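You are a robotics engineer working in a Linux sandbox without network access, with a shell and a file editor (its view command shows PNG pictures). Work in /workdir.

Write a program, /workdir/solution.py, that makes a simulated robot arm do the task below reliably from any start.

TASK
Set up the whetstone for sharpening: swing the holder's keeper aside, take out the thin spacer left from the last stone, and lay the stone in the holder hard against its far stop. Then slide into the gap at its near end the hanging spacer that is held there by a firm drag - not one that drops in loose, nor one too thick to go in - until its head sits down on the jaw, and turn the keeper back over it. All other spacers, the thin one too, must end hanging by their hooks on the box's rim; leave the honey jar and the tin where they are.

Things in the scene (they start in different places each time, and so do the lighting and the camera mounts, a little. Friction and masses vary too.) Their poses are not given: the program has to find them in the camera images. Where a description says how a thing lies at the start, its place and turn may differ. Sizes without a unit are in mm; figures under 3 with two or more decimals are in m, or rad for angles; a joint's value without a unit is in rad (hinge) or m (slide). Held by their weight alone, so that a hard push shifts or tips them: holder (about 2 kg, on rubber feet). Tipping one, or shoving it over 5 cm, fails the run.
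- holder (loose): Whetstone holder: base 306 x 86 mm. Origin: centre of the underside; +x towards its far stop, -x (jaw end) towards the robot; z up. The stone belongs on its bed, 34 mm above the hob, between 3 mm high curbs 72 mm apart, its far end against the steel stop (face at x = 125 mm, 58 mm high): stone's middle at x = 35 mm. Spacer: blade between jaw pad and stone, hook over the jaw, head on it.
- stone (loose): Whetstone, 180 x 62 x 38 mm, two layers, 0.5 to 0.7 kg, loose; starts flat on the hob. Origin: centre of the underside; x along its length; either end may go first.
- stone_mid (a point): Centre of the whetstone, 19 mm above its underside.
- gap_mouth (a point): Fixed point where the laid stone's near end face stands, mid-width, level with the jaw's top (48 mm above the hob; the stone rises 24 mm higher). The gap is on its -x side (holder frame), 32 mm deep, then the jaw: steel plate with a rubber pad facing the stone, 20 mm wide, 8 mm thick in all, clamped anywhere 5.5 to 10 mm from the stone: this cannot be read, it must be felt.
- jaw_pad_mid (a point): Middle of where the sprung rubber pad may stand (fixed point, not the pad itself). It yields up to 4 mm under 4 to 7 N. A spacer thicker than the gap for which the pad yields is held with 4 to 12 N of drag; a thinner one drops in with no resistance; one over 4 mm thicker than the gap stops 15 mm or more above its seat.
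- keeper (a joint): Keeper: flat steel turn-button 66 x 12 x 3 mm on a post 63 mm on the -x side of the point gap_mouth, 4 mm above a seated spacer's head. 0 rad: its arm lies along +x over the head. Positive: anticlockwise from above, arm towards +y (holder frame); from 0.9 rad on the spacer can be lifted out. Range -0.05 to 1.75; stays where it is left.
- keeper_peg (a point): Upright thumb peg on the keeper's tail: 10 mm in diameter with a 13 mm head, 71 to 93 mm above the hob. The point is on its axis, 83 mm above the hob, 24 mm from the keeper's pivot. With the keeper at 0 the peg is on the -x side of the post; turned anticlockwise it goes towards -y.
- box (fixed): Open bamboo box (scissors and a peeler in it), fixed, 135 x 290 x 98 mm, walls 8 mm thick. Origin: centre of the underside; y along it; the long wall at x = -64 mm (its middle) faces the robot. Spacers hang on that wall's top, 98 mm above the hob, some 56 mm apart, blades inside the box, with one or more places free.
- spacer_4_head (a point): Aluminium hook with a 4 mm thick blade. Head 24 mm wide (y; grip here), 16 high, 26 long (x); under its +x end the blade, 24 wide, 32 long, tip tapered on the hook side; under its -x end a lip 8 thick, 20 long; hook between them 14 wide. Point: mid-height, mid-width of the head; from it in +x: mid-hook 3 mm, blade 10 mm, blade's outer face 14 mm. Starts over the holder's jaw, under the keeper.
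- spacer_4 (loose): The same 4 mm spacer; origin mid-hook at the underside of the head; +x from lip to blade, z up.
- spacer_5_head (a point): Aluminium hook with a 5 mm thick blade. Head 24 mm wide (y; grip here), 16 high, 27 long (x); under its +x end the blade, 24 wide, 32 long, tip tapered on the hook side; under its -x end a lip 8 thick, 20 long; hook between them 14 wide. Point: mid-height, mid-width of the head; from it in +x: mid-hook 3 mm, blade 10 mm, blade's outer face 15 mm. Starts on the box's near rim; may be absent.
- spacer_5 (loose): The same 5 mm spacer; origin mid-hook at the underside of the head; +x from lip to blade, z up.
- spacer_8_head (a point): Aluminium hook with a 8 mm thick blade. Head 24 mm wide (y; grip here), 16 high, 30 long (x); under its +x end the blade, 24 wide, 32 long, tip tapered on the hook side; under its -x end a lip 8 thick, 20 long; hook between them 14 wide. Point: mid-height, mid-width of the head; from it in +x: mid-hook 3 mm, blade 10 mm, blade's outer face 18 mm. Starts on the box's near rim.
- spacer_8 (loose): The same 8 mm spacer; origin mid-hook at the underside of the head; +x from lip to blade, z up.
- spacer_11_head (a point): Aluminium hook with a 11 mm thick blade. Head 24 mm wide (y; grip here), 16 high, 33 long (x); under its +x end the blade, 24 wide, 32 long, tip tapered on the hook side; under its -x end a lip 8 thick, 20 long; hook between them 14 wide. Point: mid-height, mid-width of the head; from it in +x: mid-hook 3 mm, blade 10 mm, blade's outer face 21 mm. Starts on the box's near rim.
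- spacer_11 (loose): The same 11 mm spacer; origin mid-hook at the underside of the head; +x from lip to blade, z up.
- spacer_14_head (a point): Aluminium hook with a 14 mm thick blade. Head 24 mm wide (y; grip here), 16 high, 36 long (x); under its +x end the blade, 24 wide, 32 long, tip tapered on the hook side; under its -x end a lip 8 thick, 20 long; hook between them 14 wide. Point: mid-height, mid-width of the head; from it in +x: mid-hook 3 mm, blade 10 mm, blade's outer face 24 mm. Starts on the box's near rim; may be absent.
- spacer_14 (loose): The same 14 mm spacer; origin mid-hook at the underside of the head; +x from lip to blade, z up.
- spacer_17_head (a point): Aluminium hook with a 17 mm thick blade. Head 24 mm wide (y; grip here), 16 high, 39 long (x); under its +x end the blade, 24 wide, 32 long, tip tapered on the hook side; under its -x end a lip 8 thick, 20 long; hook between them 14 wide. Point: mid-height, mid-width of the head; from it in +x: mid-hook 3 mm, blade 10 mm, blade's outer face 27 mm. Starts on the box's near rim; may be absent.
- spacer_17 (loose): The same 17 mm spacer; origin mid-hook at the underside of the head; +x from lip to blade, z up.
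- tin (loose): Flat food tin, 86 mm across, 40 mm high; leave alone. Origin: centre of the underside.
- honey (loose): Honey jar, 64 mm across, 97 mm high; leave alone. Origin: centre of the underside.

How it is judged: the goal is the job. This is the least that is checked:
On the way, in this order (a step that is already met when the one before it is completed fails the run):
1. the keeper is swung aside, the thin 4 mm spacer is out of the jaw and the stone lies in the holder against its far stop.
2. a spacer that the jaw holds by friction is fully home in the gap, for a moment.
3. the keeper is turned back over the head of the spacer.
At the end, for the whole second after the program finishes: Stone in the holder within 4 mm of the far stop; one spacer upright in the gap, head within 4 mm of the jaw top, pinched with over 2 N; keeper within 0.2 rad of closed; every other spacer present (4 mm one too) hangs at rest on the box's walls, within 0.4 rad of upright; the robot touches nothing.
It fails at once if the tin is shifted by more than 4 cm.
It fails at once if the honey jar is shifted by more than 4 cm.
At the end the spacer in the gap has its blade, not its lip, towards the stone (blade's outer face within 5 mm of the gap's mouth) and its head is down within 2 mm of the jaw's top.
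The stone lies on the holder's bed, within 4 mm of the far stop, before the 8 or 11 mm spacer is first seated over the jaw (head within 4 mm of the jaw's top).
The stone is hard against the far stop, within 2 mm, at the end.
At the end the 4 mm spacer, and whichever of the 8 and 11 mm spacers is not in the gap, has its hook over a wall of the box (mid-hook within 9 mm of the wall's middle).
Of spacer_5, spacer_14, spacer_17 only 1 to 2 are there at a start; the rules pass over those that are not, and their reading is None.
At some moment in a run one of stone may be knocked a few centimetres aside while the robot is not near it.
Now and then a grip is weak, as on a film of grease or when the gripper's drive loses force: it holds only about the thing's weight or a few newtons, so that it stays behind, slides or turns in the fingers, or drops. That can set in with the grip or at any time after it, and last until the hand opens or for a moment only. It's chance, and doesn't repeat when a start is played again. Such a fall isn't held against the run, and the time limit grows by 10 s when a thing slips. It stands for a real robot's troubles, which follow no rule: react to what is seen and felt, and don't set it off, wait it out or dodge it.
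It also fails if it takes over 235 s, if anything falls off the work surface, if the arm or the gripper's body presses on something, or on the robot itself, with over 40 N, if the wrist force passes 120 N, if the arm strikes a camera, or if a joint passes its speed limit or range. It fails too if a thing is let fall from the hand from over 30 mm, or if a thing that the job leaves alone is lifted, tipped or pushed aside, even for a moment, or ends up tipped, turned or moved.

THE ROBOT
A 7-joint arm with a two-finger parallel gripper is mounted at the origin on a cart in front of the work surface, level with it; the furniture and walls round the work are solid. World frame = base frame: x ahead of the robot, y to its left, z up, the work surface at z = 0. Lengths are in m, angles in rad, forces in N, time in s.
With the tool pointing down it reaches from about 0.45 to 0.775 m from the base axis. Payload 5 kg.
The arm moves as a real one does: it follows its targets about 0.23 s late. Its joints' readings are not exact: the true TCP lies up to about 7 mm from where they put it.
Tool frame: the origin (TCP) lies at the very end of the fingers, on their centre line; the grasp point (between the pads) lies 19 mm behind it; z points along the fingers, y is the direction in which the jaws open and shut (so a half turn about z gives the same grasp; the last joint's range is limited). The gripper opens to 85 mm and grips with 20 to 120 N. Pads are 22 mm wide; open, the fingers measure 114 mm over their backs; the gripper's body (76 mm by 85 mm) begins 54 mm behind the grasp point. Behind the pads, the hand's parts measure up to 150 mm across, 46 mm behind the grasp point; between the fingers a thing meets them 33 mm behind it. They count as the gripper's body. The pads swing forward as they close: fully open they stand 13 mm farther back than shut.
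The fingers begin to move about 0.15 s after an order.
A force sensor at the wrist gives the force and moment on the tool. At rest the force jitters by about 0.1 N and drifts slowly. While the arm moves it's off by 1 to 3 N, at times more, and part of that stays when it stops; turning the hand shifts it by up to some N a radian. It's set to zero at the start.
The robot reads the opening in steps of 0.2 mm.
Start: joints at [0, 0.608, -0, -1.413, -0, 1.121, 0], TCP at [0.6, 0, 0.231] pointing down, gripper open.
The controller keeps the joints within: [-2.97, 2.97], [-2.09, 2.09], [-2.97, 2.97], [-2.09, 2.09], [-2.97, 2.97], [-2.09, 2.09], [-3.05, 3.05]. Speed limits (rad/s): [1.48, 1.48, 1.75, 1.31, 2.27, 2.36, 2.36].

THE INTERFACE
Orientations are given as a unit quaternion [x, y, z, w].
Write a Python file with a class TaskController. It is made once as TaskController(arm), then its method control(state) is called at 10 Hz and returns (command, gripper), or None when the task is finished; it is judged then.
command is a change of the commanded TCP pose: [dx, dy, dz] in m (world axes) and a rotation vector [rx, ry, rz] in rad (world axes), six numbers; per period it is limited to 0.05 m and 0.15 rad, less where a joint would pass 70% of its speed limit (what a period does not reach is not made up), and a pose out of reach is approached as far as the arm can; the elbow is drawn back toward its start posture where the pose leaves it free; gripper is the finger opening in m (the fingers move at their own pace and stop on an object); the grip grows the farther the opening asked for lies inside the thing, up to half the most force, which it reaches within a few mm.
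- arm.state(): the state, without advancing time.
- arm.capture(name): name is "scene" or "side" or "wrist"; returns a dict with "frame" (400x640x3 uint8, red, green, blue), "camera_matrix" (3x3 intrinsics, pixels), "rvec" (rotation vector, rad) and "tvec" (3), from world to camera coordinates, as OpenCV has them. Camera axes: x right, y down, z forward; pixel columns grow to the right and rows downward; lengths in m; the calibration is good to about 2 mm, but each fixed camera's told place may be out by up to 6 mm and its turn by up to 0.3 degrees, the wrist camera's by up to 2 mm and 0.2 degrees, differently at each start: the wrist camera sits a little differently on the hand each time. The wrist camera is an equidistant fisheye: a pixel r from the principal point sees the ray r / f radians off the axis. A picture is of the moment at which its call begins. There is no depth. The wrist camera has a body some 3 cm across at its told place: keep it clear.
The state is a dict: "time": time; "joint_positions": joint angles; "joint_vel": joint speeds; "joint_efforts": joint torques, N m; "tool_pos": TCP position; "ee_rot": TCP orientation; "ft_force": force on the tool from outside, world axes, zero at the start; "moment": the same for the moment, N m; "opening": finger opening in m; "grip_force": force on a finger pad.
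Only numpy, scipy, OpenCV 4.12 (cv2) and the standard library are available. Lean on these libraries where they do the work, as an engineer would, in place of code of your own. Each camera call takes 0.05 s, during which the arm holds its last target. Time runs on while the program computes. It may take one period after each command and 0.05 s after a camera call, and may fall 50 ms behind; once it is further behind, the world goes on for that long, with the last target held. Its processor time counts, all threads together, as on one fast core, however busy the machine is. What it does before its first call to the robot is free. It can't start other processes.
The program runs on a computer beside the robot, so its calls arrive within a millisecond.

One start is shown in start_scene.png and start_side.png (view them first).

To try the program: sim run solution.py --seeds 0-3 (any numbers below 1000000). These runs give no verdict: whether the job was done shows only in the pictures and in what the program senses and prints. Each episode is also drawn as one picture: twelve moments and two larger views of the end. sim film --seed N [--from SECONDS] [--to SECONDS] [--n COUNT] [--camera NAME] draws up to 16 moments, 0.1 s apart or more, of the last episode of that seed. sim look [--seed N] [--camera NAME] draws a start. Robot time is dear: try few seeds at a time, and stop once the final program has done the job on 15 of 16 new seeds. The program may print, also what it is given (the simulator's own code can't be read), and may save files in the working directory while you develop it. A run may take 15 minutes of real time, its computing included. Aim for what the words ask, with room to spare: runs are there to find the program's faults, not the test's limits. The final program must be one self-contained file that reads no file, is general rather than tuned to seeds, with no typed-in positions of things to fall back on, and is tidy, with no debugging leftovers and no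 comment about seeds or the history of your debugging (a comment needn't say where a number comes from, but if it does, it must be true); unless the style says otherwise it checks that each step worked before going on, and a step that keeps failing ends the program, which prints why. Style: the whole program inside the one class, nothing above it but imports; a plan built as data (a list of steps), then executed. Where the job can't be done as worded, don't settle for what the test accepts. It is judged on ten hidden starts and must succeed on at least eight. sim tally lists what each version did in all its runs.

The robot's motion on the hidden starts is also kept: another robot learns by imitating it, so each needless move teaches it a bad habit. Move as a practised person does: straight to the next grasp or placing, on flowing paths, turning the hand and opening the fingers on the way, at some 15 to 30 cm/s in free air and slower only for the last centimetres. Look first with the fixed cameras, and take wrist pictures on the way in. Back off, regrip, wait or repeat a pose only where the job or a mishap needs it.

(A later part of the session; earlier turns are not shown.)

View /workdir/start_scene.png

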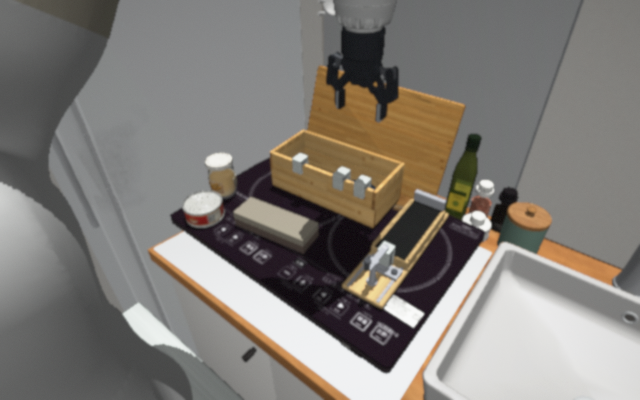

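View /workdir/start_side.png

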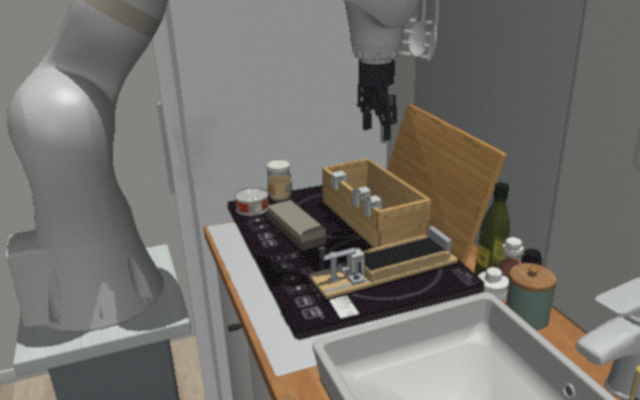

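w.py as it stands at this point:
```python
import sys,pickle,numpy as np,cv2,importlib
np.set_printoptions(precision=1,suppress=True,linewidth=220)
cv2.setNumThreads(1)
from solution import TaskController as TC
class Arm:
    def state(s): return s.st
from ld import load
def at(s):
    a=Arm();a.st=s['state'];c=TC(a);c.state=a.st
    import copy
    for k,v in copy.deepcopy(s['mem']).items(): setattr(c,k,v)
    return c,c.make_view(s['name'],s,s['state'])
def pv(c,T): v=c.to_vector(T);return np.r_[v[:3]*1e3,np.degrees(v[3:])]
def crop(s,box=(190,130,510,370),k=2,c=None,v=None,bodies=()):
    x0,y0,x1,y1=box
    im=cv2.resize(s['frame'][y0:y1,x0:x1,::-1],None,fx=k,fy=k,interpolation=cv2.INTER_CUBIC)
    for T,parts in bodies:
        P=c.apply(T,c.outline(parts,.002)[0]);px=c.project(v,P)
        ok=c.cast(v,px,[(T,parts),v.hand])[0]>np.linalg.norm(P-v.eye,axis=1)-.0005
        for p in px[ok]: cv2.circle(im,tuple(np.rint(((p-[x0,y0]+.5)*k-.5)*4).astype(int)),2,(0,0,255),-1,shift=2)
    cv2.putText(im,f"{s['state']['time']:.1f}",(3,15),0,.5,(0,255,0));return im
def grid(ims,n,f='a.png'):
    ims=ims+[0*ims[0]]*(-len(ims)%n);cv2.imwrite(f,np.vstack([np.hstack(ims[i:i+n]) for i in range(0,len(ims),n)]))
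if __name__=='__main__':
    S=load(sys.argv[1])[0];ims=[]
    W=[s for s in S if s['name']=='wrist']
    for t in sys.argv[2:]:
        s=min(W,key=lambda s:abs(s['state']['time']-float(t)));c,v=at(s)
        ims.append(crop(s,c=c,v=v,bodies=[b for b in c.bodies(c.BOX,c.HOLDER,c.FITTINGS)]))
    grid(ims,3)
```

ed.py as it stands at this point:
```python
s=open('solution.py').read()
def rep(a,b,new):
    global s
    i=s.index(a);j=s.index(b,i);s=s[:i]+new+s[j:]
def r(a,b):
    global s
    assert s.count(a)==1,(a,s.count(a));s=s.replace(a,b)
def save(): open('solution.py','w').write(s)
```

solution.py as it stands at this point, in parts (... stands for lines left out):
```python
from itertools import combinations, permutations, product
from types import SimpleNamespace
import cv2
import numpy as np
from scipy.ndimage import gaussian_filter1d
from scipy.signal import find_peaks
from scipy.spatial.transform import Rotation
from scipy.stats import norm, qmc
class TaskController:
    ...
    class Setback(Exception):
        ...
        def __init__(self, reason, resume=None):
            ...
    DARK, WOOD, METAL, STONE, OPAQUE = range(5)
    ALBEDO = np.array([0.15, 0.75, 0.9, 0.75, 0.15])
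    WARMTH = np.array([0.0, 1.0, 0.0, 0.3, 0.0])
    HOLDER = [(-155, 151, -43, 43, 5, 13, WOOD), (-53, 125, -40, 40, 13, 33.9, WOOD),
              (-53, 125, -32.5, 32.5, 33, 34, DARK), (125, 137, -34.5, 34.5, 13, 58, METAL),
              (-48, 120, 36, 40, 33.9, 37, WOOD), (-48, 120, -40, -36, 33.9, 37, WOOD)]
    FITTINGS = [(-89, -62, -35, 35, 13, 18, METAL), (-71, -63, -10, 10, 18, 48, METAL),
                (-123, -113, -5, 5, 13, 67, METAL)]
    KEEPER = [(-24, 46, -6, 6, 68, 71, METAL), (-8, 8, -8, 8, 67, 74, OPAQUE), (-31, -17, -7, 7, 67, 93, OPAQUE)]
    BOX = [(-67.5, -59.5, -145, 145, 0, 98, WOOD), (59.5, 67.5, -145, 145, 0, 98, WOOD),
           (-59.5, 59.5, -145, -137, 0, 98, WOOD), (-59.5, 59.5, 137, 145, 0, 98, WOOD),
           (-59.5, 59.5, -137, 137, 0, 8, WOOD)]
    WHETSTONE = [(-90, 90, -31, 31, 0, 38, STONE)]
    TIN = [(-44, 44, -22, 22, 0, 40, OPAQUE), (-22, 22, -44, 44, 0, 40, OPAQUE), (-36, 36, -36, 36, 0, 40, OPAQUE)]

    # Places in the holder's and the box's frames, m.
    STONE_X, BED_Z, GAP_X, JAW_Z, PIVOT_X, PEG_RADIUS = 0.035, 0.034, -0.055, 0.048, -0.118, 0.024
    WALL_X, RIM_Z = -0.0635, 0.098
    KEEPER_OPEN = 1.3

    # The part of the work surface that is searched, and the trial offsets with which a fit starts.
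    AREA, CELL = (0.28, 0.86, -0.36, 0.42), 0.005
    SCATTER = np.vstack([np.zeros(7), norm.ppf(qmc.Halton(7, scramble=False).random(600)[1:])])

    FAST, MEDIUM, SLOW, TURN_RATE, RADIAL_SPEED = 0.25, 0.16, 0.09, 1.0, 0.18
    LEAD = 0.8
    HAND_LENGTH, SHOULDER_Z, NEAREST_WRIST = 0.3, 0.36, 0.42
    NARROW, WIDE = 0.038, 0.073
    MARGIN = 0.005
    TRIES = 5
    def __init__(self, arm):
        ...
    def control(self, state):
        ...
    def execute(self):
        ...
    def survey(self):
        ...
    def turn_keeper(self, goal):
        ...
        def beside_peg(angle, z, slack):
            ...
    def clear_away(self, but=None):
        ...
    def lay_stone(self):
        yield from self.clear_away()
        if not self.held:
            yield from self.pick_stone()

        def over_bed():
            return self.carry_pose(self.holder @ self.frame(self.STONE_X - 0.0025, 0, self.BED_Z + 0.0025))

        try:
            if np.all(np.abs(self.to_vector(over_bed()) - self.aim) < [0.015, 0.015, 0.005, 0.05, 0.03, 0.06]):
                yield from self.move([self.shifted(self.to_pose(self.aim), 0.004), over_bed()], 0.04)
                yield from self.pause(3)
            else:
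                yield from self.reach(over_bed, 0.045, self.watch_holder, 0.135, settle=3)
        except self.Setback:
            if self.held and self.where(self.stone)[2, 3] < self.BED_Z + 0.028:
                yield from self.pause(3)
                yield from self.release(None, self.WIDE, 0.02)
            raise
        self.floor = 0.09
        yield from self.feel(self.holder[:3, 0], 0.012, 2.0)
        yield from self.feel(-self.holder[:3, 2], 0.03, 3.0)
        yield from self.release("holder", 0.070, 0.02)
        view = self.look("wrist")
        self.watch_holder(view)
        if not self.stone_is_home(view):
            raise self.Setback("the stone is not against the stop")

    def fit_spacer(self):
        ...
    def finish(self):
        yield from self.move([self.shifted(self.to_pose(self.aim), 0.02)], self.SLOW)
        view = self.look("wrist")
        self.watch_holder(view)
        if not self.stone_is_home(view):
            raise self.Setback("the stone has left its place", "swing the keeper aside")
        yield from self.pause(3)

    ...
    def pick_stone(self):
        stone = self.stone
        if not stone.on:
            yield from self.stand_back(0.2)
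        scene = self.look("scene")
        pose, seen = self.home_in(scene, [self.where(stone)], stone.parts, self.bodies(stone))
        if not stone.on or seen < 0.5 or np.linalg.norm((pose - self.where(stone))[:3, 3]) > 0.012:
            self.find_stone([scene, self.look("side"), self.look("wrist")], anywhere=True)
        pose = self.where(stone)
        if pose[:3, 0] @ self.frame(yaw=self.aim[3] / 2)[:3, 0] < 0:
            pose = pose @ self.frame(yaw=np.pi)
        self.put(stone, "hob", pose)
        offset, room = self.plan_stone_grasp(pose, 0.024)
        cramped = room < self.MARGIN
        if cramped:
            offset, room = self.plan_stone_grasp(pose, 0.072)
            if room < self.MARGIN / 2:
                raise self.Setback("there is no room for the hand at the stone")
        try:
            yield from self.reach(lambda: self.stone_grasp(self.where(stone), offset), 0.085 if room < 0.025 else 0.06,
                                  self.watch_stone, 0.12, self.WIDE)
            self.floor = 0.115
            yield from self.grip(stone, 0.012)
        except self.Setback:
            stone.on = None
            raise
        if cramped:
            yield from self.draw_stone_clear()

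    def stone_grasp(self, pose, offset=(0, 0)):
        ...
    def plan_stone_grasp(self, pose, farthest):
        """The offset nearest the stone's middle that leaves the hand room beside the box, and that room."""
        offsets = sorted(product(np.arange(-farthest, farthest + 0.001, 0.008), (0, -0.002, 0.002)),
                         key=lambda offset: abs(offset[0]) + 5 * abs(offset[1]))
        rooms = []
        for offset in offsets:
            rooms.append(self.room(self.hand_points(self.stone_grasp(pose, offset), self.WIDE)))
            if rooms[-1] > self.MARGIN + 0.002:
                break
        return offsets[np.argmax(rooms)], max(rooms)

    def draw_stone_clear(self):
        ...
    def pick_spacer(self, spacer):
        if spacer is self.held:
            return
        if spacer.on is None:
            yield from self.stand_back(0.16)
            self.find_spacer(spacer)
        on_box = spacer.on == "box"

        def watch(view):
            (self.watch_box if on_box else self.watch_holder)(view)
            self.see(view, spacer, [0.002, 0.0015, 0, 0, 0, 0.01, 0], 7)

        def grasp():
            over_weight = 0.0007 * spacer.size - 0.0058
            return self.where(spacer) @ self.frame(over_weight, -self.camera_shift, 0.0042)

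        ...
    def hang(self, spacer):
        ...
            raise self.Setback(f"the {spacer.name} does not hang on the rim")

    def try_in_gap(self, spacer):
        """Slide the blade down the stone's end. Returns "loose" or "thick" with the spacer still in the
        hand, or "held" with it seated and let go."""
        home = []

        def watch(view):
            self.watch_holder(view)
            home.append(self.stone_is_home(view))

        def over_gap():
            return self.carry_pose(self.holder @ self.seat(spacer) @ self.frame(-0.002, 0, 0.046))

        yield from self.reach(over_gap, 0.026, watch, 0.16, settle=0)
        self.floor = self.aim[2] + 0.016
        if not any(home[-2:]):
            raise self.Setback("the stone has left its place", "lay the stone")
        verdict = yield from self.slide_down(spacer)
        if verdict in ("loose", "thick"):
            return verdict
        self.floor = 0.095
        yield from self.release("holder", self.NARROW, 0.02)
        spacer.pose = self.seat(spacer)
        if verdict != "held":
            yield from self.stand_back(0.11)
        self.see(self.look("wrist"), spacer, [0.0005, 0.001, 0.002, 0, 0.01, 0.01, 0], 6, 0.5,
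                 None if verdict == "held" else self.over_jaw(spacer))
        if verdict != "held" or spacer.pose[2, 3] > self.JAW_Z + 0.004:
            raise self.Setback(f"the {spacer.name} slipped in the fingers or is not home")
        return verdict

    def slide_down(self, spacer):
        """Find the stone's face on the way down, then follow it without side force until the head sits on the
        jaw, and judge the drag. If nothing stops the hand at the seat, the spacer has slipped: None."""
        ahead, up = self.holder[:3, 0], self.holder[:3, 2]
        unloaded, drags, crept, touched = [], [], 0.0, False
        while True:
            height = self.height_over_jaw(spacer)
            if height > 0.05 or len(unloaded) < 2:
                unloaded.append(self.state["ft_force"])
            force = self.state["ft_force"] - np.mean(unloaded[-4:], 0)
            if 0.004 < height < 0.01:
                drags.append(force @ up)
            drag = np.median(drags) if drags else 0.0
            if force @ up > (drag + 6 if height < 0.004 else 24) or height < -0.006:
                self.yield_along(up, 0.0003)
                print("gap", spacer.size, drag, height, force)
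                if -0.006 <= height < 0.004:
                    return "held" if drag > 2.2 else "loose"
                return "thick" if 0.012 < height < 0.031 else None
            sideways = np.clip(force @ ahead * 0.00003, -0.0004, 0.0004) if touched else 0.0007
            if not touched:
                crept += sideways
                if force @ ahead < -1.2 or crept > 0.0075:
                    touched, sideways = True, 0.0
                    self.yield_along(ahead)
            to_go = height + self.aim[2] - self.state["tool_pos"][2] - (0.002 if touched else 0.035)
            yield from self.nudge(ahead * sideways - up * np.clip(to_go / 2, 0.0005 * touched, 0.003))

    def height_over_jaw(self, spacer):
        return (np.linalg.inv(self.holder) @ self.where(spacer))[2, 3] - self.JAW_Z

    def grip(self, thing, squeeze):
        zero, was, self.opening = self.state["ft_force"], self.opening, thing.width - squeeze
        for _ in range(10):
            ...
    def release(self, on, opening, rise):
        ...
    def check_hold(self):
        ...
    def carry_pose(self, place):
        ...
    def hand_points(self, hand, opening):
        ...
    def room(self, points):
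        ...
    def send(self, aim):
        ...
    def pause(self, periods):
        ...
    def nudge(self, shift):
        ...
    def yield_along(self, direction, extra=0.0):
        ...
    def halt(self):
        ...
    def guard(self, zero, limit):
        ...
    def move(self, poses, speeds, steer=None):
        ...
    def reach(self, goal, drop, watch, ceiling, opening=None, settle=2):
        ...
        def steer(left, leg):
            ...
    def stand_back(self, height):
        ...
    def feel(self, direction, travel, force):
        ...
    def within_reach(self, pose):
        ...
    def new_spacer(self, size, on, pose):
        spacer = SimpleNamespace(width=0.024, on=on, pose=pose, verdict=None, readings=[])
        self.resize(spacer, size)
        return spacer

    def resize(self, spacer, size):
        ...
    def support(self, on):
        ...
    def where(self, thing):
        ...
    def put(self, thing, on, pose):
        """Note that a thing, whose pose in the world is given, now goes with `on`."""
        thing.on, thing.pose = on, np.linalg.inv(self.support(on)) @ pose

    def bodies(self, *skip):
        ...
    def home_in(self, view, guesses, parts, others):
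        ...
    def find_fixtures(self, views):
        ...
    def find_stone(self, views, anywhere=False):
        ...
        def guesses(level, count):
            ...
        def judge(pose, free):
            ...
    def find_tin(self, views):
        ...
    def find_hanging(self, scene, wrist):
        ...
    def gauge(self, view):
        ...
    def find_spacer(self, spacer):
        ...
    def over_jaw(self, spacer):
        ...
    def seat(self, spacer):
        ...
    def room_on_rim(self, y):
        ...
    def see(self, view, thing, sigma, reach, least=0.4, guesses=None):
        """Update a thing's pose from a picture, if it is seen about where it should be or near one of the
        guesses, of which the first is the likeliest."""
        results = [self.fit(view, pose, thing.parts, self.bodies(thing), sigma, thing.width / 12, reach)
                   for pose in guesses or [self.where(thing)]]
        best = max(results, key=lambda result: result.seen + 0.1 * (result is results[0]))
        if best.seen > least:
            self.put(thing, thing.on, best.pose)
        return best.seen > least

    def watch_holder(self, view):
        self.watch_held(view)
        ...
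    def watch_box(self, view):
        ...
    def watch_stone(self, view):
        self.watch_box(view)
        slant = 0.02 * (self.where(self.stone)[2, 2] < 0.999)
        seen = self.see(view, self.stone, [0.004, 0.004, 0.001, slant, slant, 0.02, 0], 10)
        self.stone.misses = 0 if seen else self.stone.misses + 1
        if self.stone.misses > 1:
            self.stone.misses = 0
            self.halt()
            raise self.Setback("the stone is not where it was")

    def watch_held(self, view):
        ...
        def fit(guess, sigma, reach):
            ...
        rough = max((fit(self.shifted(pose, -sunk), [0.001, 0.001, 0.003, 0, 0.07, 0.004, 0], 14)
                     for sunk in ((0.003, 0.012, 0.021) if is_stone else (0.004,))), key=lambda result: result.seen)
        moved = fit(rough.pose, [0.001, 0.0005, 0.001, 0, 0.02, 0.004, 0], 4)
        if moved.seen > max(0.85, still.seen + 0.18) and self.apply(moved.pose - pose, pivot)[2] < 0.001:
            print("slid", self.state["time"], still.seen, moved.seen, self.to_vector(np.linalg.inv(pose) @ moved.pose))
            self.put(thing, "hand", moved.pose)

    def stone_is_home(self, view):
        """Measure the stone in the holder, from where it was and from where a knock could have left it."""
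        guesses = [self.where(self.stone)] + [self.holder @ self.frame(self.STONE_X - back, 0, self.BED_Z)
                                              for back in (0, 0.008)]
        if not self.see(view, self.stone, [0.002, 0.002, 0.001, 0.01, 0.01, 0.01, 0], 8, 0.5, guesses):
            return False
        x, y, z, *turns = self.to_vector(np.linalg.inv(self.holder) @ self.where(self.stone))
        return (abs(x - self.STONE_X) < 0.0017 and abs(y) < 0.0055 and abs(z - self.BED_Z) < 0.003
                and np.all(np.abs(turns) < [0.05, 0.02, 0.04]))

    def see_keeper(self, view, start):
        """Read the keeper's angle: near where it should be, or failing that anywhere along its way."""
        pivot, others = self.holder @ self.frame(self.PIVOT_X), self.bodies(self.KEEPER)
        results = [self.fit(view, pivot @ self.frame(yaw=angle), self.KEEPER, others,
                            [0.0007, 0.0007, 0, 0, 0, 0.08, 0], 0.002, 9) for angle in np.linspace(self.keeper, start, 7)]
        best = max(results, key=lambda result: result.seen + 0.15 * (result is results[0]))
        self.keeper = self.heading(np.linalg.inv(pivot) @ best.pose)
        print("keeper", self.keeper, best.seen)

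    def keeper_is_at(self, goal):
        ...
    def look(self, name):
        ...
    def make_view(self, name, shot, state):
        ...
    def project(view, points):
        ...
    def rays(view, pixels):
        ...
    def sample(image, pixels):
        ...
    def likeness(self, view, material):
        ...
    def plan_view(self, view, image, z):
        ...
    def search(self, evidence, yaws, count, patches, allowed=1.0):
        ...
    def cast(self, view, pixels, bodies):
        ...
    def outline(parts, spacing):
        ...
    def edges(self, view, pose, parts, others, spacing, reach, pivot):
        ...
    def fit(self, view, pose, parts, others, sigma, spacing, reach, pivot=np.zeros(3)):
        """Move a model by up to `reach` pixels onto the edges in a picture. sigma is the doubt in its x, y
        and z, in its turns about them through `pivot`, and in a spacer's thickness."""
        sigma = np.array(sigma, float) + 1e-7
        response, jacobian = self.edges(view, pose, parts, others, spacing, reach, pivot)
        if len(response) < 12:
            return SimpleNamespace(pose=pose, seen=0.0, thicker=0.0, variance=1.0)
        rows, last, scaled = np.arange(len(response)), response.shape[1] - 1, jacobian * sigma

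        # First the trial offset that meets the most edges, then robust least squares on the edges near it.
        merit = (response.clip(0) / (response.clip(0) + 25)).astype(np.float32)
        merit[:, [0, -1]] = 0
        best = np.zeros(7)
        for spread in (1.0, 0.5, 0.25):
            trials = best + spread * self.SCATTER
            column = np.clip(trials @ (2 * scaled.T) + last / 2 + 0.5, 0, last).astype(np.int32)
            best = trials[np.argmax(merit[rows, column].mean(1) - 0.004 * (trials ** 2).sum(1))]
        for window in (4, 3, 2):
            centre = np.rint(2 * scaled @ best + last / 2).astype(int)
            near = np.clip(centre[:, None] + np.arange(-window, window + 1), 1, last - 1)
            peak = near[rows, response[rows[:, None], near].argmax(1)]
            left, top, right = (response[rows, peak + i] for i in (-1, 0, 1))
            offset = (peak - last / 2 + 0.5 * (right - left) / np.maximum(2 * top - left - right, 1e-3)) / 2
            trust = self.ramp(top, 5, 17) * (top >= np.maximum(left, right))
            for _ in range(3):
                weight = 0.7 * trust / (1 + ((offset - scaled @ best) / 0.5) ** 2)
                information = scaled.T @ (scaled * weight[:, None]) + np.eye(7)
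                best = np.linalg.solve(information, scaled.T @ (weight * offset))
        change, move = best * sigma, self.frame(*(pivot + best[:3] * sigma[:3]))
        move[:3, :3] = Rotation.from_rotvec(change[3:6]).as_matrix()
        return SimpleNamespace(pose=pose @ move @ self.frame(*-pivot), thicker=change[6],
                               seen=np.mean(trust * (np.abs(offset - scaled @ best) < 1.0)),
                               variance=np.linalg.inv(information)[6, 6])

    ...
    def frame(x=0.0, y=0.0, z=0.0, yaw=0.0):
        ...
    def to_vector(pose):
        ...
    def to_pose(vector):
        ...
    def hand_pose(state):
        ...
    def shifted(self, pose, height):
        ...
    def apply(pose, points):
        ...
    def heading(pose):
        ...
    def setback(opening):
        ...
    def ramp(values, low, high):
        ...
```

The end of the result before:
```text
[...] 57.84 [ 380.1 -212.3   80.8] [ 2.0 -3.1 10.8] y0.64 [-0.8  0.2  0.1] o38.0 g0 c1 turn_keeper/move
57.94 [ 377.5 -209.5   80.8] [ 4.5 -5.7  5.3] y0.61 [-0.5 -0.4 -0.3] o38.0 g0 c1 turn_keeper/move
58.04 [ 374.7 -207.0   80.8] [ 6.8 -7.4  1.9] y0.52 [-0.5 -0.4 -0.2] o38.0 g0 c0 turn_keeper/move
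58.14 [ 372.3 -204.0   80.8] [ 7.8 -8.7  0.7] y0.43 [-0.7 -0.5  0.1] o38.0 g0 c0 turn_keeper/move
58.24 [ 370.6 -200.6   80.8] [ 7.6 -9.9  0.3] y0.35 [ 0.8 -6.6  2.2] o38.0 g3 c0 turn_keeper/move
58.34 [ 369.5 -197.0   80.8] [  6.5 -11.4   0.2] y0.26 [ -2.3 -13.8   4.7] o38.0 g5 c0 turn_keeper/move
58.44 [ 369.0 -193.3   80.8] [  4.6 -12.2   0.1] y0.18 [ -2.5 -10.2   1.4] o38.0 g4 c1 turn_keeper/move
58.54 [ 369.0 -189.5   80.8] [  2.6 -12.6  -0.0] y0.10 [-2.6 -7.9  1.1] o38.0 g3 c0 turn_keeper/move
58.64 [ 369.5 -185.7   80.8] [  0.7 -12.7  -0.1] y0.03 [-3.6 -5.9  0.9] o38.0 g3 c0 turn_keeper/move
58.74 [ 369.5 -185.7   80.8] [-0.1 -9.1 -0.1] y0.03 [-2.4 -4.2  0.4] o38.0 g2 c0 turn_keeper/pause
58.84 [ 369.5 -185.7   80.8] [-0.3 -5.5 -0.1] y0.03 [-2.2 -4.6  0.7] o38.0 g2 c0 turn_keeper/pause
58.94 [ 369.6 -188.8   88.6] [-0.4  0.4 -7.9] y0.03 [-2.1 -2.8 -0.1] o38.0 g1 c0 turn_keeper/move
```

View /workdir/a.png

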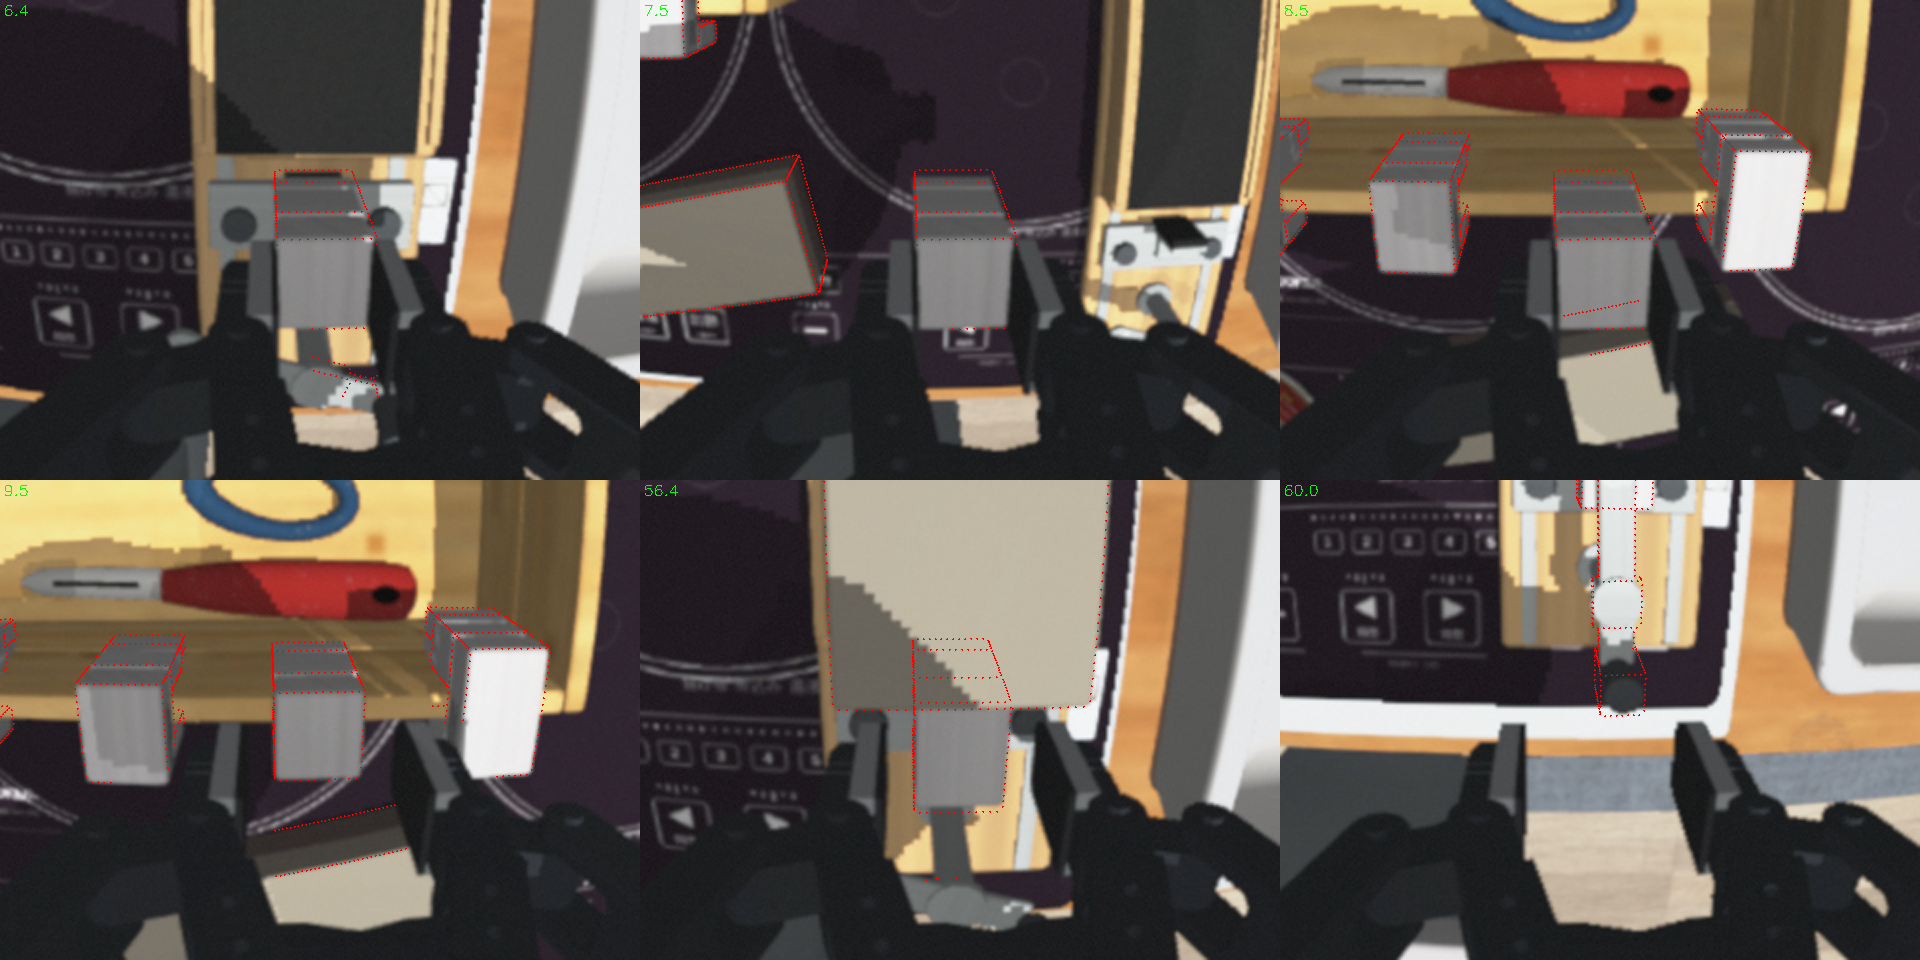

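```bash
cd /workdir && cat > t16.py <<'E'
from w import *
from itertools import product
import copy
W=pickle.load(open('d/world.pkl','rb'));rng=np.random.default_rng(0)
def mk(k):
    c=TC(Arm())
    for n,v in copy.deepcopy(W[k]).items(): setattr(c,n,v)
    taken=np.array([s.pose[1,3] for s in c.spacers[1:]]);pl=np.arange(-.114,.1145,.001)
    m=np.minimum(np.abs(pl[:,None]-taken).min(1),.051)-.01*pl
    c.spacers[0].on='box';c.spacers[0].pose=c.frame(c.WALL_X,pl[m.argmax()],c.RIM_Z);c.keeper=1.3
    return c
def best(c,pose,al,ys,rolls,pitches=(0,)):
    b=0
    for ro,pi,a,y in product(rolls,pitches,al,ys):
        g=pose@c.to_pose([a/1e3,y/1e3,.025,0,pi,ro])@c.frame(z=-.022)
        if (ro or pi) and np.linalg.norm(c.apply(g,[0,0,.3])-[.02,0,.36])<.414: continue
        b=max(b,c.room(c.hand_points(g,c.WIDE))*1e3)
        if b>5:break
    return b
if __name__=='__main__':
  R=[]
  for k in list(W)*3:
    c=mk(k);d=rng.uniform(.07,.082)
    p=c.box@c.frame(-.0675-d,rng.uniform(-.12,.04),0,np.pi/2+rng.normal(0,.15))
    if c.room(c.apply(p,c.outline(c.WHETSTONE,.02)[0]))<=.012: continue
    R.append([d*1e3,p[0,3]*1e3,best(c,p,range(-24,25,8),[0,-2,2],[0]),best(c,p,range(-72,73,8),[0,-2,2],[0]),best(c,p,range(-84,85,4),[0,-2,2],[0]),best(c,p,range(-84,85,4),[0,-2,2],[0,-.08,-.16])])
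  R=np.array(R);print(len(R),(R[:,2]>=5).mean(),(R[:,3:]>=2.5).mean(0)*100,(R[:,3:]>=5).mean(0)*100);print(R[R[:,4]<2.5])
E
python3 t16.py
```

```text
100 0.16 [83. 93. 99.] [61. 71. 90.]
[[ 71.5 496.6   1.2   1.2   1.2   3.3]
 [ 72.9 502.3   1.5   2.4   2.4   5.2]
 [ 70.2 500.1   1.4   1.4   1.7   5.4]
 [ 71.5 489.5   0.3   1.8   2.1   5.8]
 [ 70.5 497.5   0.    0.    2.2   4.8]
 [ 78.  493.5   0.    1.6   2.4   5.4]
 [ 73.  472.8   0.    2.4   2.4   2.4]]
```

```bash
cd /workdir && python3 - <<'E'
from ed import *
r('self.plan_stone_grasp(pose, 0.072)','self.plan_stone_grasp(pose, 0.084)')
r('farthest + 0.001, 0.008)','farthest + 0.001, 0.004)')
r('if room < self.MARGIN / 2:','if room < self.MARGIN / 3:')
r('''        yield from self.clear_away()
        if not self.held:
            yield from self.pick_stone()
''','''        yield from self.clear_away()
        if self.stone_gap() < self.SNUG:
            return
        if not self.held:
            yield from self.pick_stone()
''')
r('''        view = self.look("wrist")
        self.watch_holder(view)
        if not self.stone_is_home(view):
            raise self.Setback("the stone is not against the stop")
''','''        self.watch_laid(self.look("wrist"))
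        if self.stone.misses or self.stone_gap() > self.SNUG:
            self.stone.on = None
            raise self.Setback("the stone is not against the stop")
''')
r('''        view = self.look("wrist")
        self.watch_holder(view)
        if not self.stone_is_home(view):
            raise self.Setback("the stone has left its place", "swing the keeper aside")
''','''        self.watch_laid(self.look("wrist"))
        if self.stone_gap() > self.SNUG:
            raise self.Setback("the stone has left the stop", "swing the keeper aside")
''')
r('''    KEEPER_OPEN = 1.3
''','''    KEEPER_OPEN = 1.3
    SNUG = 0.002
''')
rep('''        home = []

        def watch(view):''','''        if verdict in ("loose", "thick"):''','''        def over_gap():
            back = 0.002 + np.clip(self.stone_gap(), 0, 0.013)
            return self.carry_pose(self.holder @ self.seat(spacer) @ self.frame(-back, 0, 0.046))

        yield from self.reach(over_gap, 0.026, self.watch_laid, 0.16, settle=0)
        self.floor = self.aim[2] + 0.016
        if self.stone.misses > 2:
            self.stone.on = None
        if self.stone_gap() > 0.013:
            raise self.Setback("the stone has left the bed", "lay the stone")
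        yield from self.touch_stone(spacer)
        verdict = yield from self.slide_down(spacer)
''')
rep('''    def slide_down(self''','    def height_over_jaw','''    def touch_stone(self, spacer):
        """Bring the blade's tip down to just over the jaw and lay the blade against the stone's end. A stone
        that has been knocked back is pushed to the stop with it. Returns the wrist force before the touch."""
        ahead, gap = self.holder[:3, 0], max(self.stone_gap(), 0)
        press = 11.0 if gap > 0.0012 else 1.2
        unloaded, crept = [], 0.0
        while True:
            if len(unloaded) < 2 or self.height_over_jaw(spacer) > 0.05:
                unloaded.append(self.state["ft_force"])
            zero = np.mean(unloaded[-4:], 0)
            self.guard(zero, 24)
            if (zero - self.state["ft_force"]) @ ahead > press:
                self.yield_along(ahead, -0.0001 * press)
                self.stone.pose[0, 3] = self.STONE_X
                return zero
            if crept > gap + 0.011:
                raise self.Setback(f"the {spacer.name} meets nothing firm", "lay the stone")
            step = 0.0012 if 0.003 < crept < gap + 0.002 else 0.0007
            crept += step
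            yield from self.nudge(ahead * step + self.descent(spacer, 0.035, 0))

    def slide_down(self, spacer, zero):
        """Follow the stone's end without side force until the head sits on the jaw, and judge the drag.
        If nothing stops the hand at the seat, the spacer has slipped in the fingers: None."""
        ahead, up = self.holder[:3, 0], self.holder[:3, 2]
        drags = []
        while True:
            height, force = self.height_over_jaw(spacer), self.state["ft_force"] - zero
            if 0.004 < height < 0.01:
                drags.append(force @ up)
            drag = np.median(drags) if drags else 0.0
            if force @ up > (drag + 6 if height < 0.004 else 24) or height < -0.006:
                break
            yield from self.nudge(ahead * np.clip(force @ ahead * 0.00003, -0.0004, 0.0004)
                                  + self.descent(spacer, 0.002, 0.0005))
        self.yield_along(up, 0.0003)
        print("gap", spacer.size, drag, height, force)
        if height > 0.029:
            raise self.Setback(f"the {spacer.name} has missed the gap", "lay the stone")
        if height > 0.012:
            return "thick"
        if -0.006 <= height < 0.004:
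            return "held" if drag > 2.8 else "loose"
        return None

    def descent(self, spacer, height, least):
        """This period's step down towards a height over the jaw, slowing as it comes near."""
        to_go = self.height_over_jaw(spacer) + self.aim[2] - self.state["tool_pos"][2] - height
        return -self.holder[:3, 2] * np.clip(to_go / 2, least, 0.003)

''')
r('''        yield from self.touch_stone(spacer)
        verdict = yield from self.slide_down(spacer)
''','''        zero = yield from self.touch_stone(spacer)
        verdict = yield from self.slide_down(spacer, zero)
''')
rep('    def stone_is_home(self','    def see_keeper(','''    def watch_laid(self, view):
        """Measure the stone in the holder, from where it was and from where a knock could have left it."""
        self.watch_holder(view)
        guesses = [self.where(self.stone)] + [self.holder @ self.frame(self.STONE_X - back, 0, self.BED_Z)
                                              for back in (0, 0.008)]
        self.see(view, self.stone, [0.002, 0.002, 0.001, 0.01, 0.01, 0.01, 0], 8, 0.5, guesses)

    def stone_gap(self):
        """How far the stone lies from the stop; infinite unless it lies on the bed between the curbs."""
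        x, y, z, *turns = self.to_vector(self.stone.pose)
        on_bed = abs(y) < 0.007 and z < self.BED_Z + 0.003 and np.all(np.abs(turns) < [0.06, 0.025, 0.04])
        return self.STONE_X - x if self.stone.on == "holder" and on_bed else np.inf

''')
r('''        seen = self.see(view, self.stone, [0.004, 0.004, 0.001, slant, slant, 0.02, 0], 10)
        self.stone.misses = 0 if seen else self.stone.misses + 1
        if self.stone.misses > 1:
            self.stone.misses = 0
''','''        self.see(view, self.stone, [0.004, 0.004, 0.001, slant, slant, 0.02, 0], 10)
        if self.stone.misses > 1:
''')
r('''            self.put(thing, thing.on, best.pose)
        return best.seen > least
''','''            self.put(thing, thing.on, best.pose)
        elif best.points > 30:
            thing.misses += 1
        return best.seen > least
''')
r('''guesses, of which the first is the likeliest."""''','''guesses, of which the first is the likeliest. A miss is counted only if the thing should have shown."""''')
r('''thing.on, thing.pose = on, np.linalg.inv(self.support(on)) @ pose''','''thing.on, thing.pose, thing.misses = on, np.linalg.inv(self.support(on)) @ pose, 0''')
r('verdict=None, readings=[])','misses=0, verdict=None, readings=[])')
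r('SimpleNamespace(pose=pose, seen=0.0,','SimpleNamespace(pose=pose, points=0, seen=0.0,')
r('''@ self.frame(*-pivot), thicker=change[6],''','''@ self.frame(*-pivot), thicker=change[6], points=len(rows),''')
save()
E
sed -n 95,330p solution.py
```

```text
            try:
                yield from action(*arguments) or ()
                index += 1
            except self.Setback as setback:
                failures[name] += 1
                print(f"{self.state['time']:.1f} s, {name}: {setback}")
                if failures[name] >= self.TRIES:
                    print(f"Giving up: could not {name}.")
                    self.held = None
                    yield from self.pause(3)
                    return
                index = names.index(setback.resume or name)

    # ------------------------------------------------------------------ steps

    def survey(self):
        views = [self.look(name) for name in ("scene", "side", "wrist")]
        self.find_fixtures(views)
        self.spacers = [self.new_spacer(4, "holder", self.frame(self.GAP_X - 0.012, 0, self.JAW_Z))]
        self.find_stone(views)
        self.find_tin(views[:2])
        self.find_hanging(views[0], views[2])

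    def turn_keeper(self, goal):
        """Push the thumb peg round with the inside of one finger."""
        start = self.keeper
        side = np.sign(goal - start)
        if self.keeper_is_at(goal):
            return

        def beside_peg(angle, z, slack):
            peg = self.holder @ self.frame(self.PIVOT_X, 0, z, angle) @ self.frame(-self.PEG_RADIUS, 0, 0, -angle / 2)
            offset = -side * (self.NARROW / 2 - 0.0055 - slack) - self.camera_shift
            return self.within_reach(peg @ self.frame(0, offset))

        yield from self.reach(lambda: beside_peg(start, 0.081, 0.006), 0.028, self.watch_holder, 0.112, self.NARROW, 1)
        self.floor = 0.104
        yield from self.move([beside_peg(angle, 0.081, 0.0) for angle in np.linspace(start, goal, 7)], 0.04,
                             lambda *_: self.guard(0, 25))
        yield from self.pause(2)
        self.keeper = goal
        yield from self.move([beside_peg(goal, 0.086, 0.003), beside_peg(goal, 0.106, 0.004)], self.SLOW)
        self.see_keeper(self.look("wrist"), start)
        if not self.keeper_is_at(goal):
            raise self.Setback(f"the keeper stands at {self.keeper:.2f} rad")

    def clear_away(self, but=None):
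        """Hang every spacer on the box that is not there yet, the one in the hand first."""
        for spacer in sorted(self.spacers, key=lambda s: s is not self.held):
            if spacer.on != "box" and spacer is not but:
                yield from self.pick_spacer(spacer)
                yield from self.hang(spacer)

    def lay_stone(self):
        yield from self.clear_away()
        if self.stone_gap() < self.SNUG:
            return
        if not self.held:
            yield from self.pick_stone()

        def over_bed():
            return self.carry_pose(self.holder @ self.frame(self.STONE_X - 0.0025, 0, self.BED_Z + 0.0025))

        try:
            if np.all(np.abs(self.to_vector(over_bed()) - self.aim) < [0.015, 0.015, 0.005, 0.05, 0.03, 0.06]):
                yield from self.move([self.shifted(self.to_pose(self.aim), 0.004), over_bed()], 0.04)
                yield from self.pause(3)
            else:
                yield from self.reach(over_bed, 0.045, self.watch_holder, 0.135, settle=3)
        except self.Setback:
            if self.held and self.where(self.stone)[2, 3] < self.BED_Z + 0.028:
                yield from self.pause(3)
                yield from self.release(None, self.WIDE, 0.02)
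            raise
        self.floor = 0.09
        yield from self.feel(self.holder[:3, 0], 0.012, 2.0)
        yield from self.feel(-self.holder[:3, 2], 0.03, 3.0)
        yield from self.release("holder", 0.070, 0.02)
        self.watch_laid(self.look("wrist"))
        if self.stone.misses or self.stone_gap() > self.SNUG:
            self.stone.on = None
            raise self.Setback("the stone is not against the stop")

    def fit_spacer(self):
        """Feel for the right spacer, from the 8 mm one on: after a loose one a thicker, after a jam a thinner."""
        while True:
            thinnest = max([s.size for s in self.spacers if s.verdict == "loose"], default=4)
            thickest = min([s.size for s in self.spacers if s.verdict == "thick"], default=np.inf)
            untried = [s for s in self.spacers if thinnest < s.size < thickest and s.size < 17]
            if not untried:
                for spacer in self.spacers:
                    spacer.verdict = None
                raise self.Setback("the jaw holds none of the spacers")
            spacer = min(untried, key=lambda s: (s.on == "box", abs(s.size - 8.5)))
            yield from self.clear_away(but=spacer)
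            yield from self.pick_spacer(spacer)
            spacer.verdict = yield from self.try_in_gap(spacer)
            if spacer.verdict == "held":
                return

    def finish(self):
        yield from self.move([self.shifted(self.to_pose(self.aim), 0.02)], self.SLOW)
        self.watch_laid(self.look("wrist"))
        if self.stone_gap() > self.SNUG:
            raise self.Setback("the stone has left the stop", "swing the keeper aside")
        yield from self.pause(3)

    # ------------------------------------------------------------------ handling

    def pick_stone(self):
        stone = self.stone
        if not stone.on:
            yield from self.stand_back(0.2)
        scene = self.look("scene")
        pose, seen = self.home_in(scene, [self.where(stone)], stone.parts, self.bodies(stone))
        if not stone.on or seen < 0.5 or np.linalg.norm((pose - self.where(stone))[:3, 3]) > 0.012:
            self.find_stone([scene, self.look("side"), self.look("wrist")], anywhere=True)
        pose = self.where(stone)
        if pose[:3, 0] @ self.frame(yaw=self.aim[3] / 2)[:3, 0] < 0:
            pose = pose @ self.frame(yaw=np.pi)
        self.put(stone, "hob", pose)
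        offset, room = self.plan_stone_grasp(pose, 0.024)
        cramped = room < self.MARGIN
        if cramped:
            offset, room = self.plan_stone_grasp(pose, 0.084)
            if room < self.MARGIN / 3:
                raise self.Setback("there is no room for the hand at the stone")
        try:
            yield from self.reach(lambda: self.stone_grasp(self.where(stone), offset), 0.085 if room < 0.025 else 0.06,
                                  self.watch_stone, 0.12, self.WIDE)
            self.floor = 0.115
            yield from self.grip(stone, 0.012)
        except self.Setback:
            stone.on = None
            raise
        if cramped:
            yield from self.draw_stone_clear()

    def stone_grasp(self, pose, offset=(0, 0)):
        return self.within_reach(pose @ self.frame(offset[0], offset[1] - self.camera_shift, 0.003))

    def plan_stone_grasp(self, pose, farthest):
        """The offset nearest the stone's middle that leaves the hand room beside the box, and that room."""
        offsets = sorted(product(np.arange(-farthest, farthest + 0.001, 0.004), (0, -0.002, 0.002)),
                         key=lambda offset: abs(offset[0]) + 5 * abs(offset[1]))
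        rooms = []
        for offset in offsets:
            rooms.append(self.room(self.hand_points(self.stone_grasp(pose, offset), self.WIDE)))
            if rooms[-1] > self.MARGIN + 0.002:
                break
        return offsets[np.argmax(rooms)], max(rooms)

    def draw_stone_clear(self):
        """Held near one end, the stone is slid the shortest way into the open and gripped in the middle."""
        stone = self.stone
        flat = self.frame(*self.where(stone)[:2, 3], 0, self.heading(self.where(stone)))
        body = self.outline(stone.parts, 0.02)[0]
        for length, bearing in product(np.arange(0.012, 0.08, 0.006), np.arange(0, 2 * np.pi, np.pi / 6)):
            place = self.frame(length * np.cos(bearing), length * np.sin(bearing)) @ flat
            hands = [self.hand_points(self.stone_grasp(place, (x, 0)), self.WIDE)
                     for x in np.linspace(0, -stone.pose[0, 3], 4)]
            if self.room(np.vstack(hands)) > 2 * self.MARGIN and self.room(self.apply(place, body)) > self.MARGIN:
                break
        else:
            yield from self.release("hob", self.WIDE, 0.02)
            raise self.Setback("there is no free place to slide the stone to")
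        yield from self.move([self.carry_pose(self.shifted(place, 0.0015))], self.SLOW)
        yield from self.pause(3)
        yield from self.release("hob", self.WIDE, 0.002)
        yield from self.move([self.stone_grasp(place)], self.MEDIUM)
        yield from self.pause(2)
        yield from self.grip(stone, 0.012)

    def pick_spacer(self, spacer):
        if spacer is self.held:
            return
        if spacer.on is None:
            yield from self.stand_back(0.16)
            self.find_spacer(spacer)
        on_box = spacer.on == "box"

        def watch(view):
            (self.watch_box if on_box else self.watch_holder)(view)
            self.see(view, spacer, [0.002, 0.0015, 0, 0, 0, 0.01, 0], 7)

        def grasp():
            over_weight = 0.0007 * spacer.size - 0.0058
            return self.where(spacer) @ self.frame(over_weight, -self.camera_shift, 0.0042)

        yield from self.reach(grasp, 0.028, watch, 0.135 if on_box else 0.104, self.NARROW)
        self.floor = self.aim[2] + 0.045
        yield from self.grip(spacer, 0.0018)

    def hang(self, spacer):
        places = np.arange(-0.114, 0.1145, 0.001)
        merit = np.minimum([self.room_on_rim(y) for y in places], 0.051) - 0.01 * places
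        if self.stone.on == "hob":
            x, y, _ = self.apply(np.linalg.inv(self.box), self.stone.pose[:3, 3])
            merit -= 0.003 * (self.WALL_X - x < 0.1) * (np.abs(places - y) < 0.045)
        place = self.frame(self.WALL_X, places[np.argmax(merit)], self.RIM_Z)
        yield from self.reach(lambda: self.carry_pose(self.shifted(self.box @ place, 0.0015)), 0.045,
                              self.watch_box, 0.16)
        self.floor = 0.125
        yield from self.release("box", self.NARROW, 0.02)
        spacer.pose = place
        seen = self.see(self.look("wrist"), spacer, [0.002, 0.002, 0, 0, 0.05, 0.02, 0], 8)
        if not seen or abs(spacer.pose[0, 3] - self.WALL_X) > 0.006:
            spacer.on = None
            raise self.Setback(f"the {spacer.name} does not hang on the rim")

    def try_in_gap(self, spacer):
        """Slide the blade down the stone's end. Returns "loose" or "thick" with the spacer still in the
        hand, or "held" with it seated and let go."""
        def over_gap():
            back = 0.002 + np.clip(self.stone_gap(), 0, 0.013)
            return self.carry_pose(self.holder @ self.seat(spacer) @ self.frame(-back, 0, 0.046))

        yield from self.reach(over_gap, 0.026, self.watch_laid, 0.16, settle=0)
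        self.floor = self.aim[2] + 0.016
        if self.stone.misses > 2:
            self.stone.on = None
        if self.stone_gap() > 0.013:
            raise self.Setback("the stone has left the bed", "lay the stone")
        zero = yield from self.touch_stone(spacer)
        verdict = yield from self.slide_down(spacer, zero)
        if verdict in ("loose", "thick"):
            return verdict
        self.floor = 0.095
        yield from self.release("holder", self.NARROW, 0.02)
        spacer.pose = self.seat(spacer)
        if verdict != "held":
            yield from self.stand_back(0.11)
        self.see(self.look("wrist"), spacer, [0.0005, 0.001, 0.002, 0, 0.01, 0.01, 0], 6, 0.5,
                 None if verdict == "held" else self.over_jaw(spacer))
        if verdict != "held" or spacer.pose[2, 3] > self.JAW_Z + 0.004:
            raise self.Setback(f"the {spacer.name} slipped in the fingers or is not home")
```

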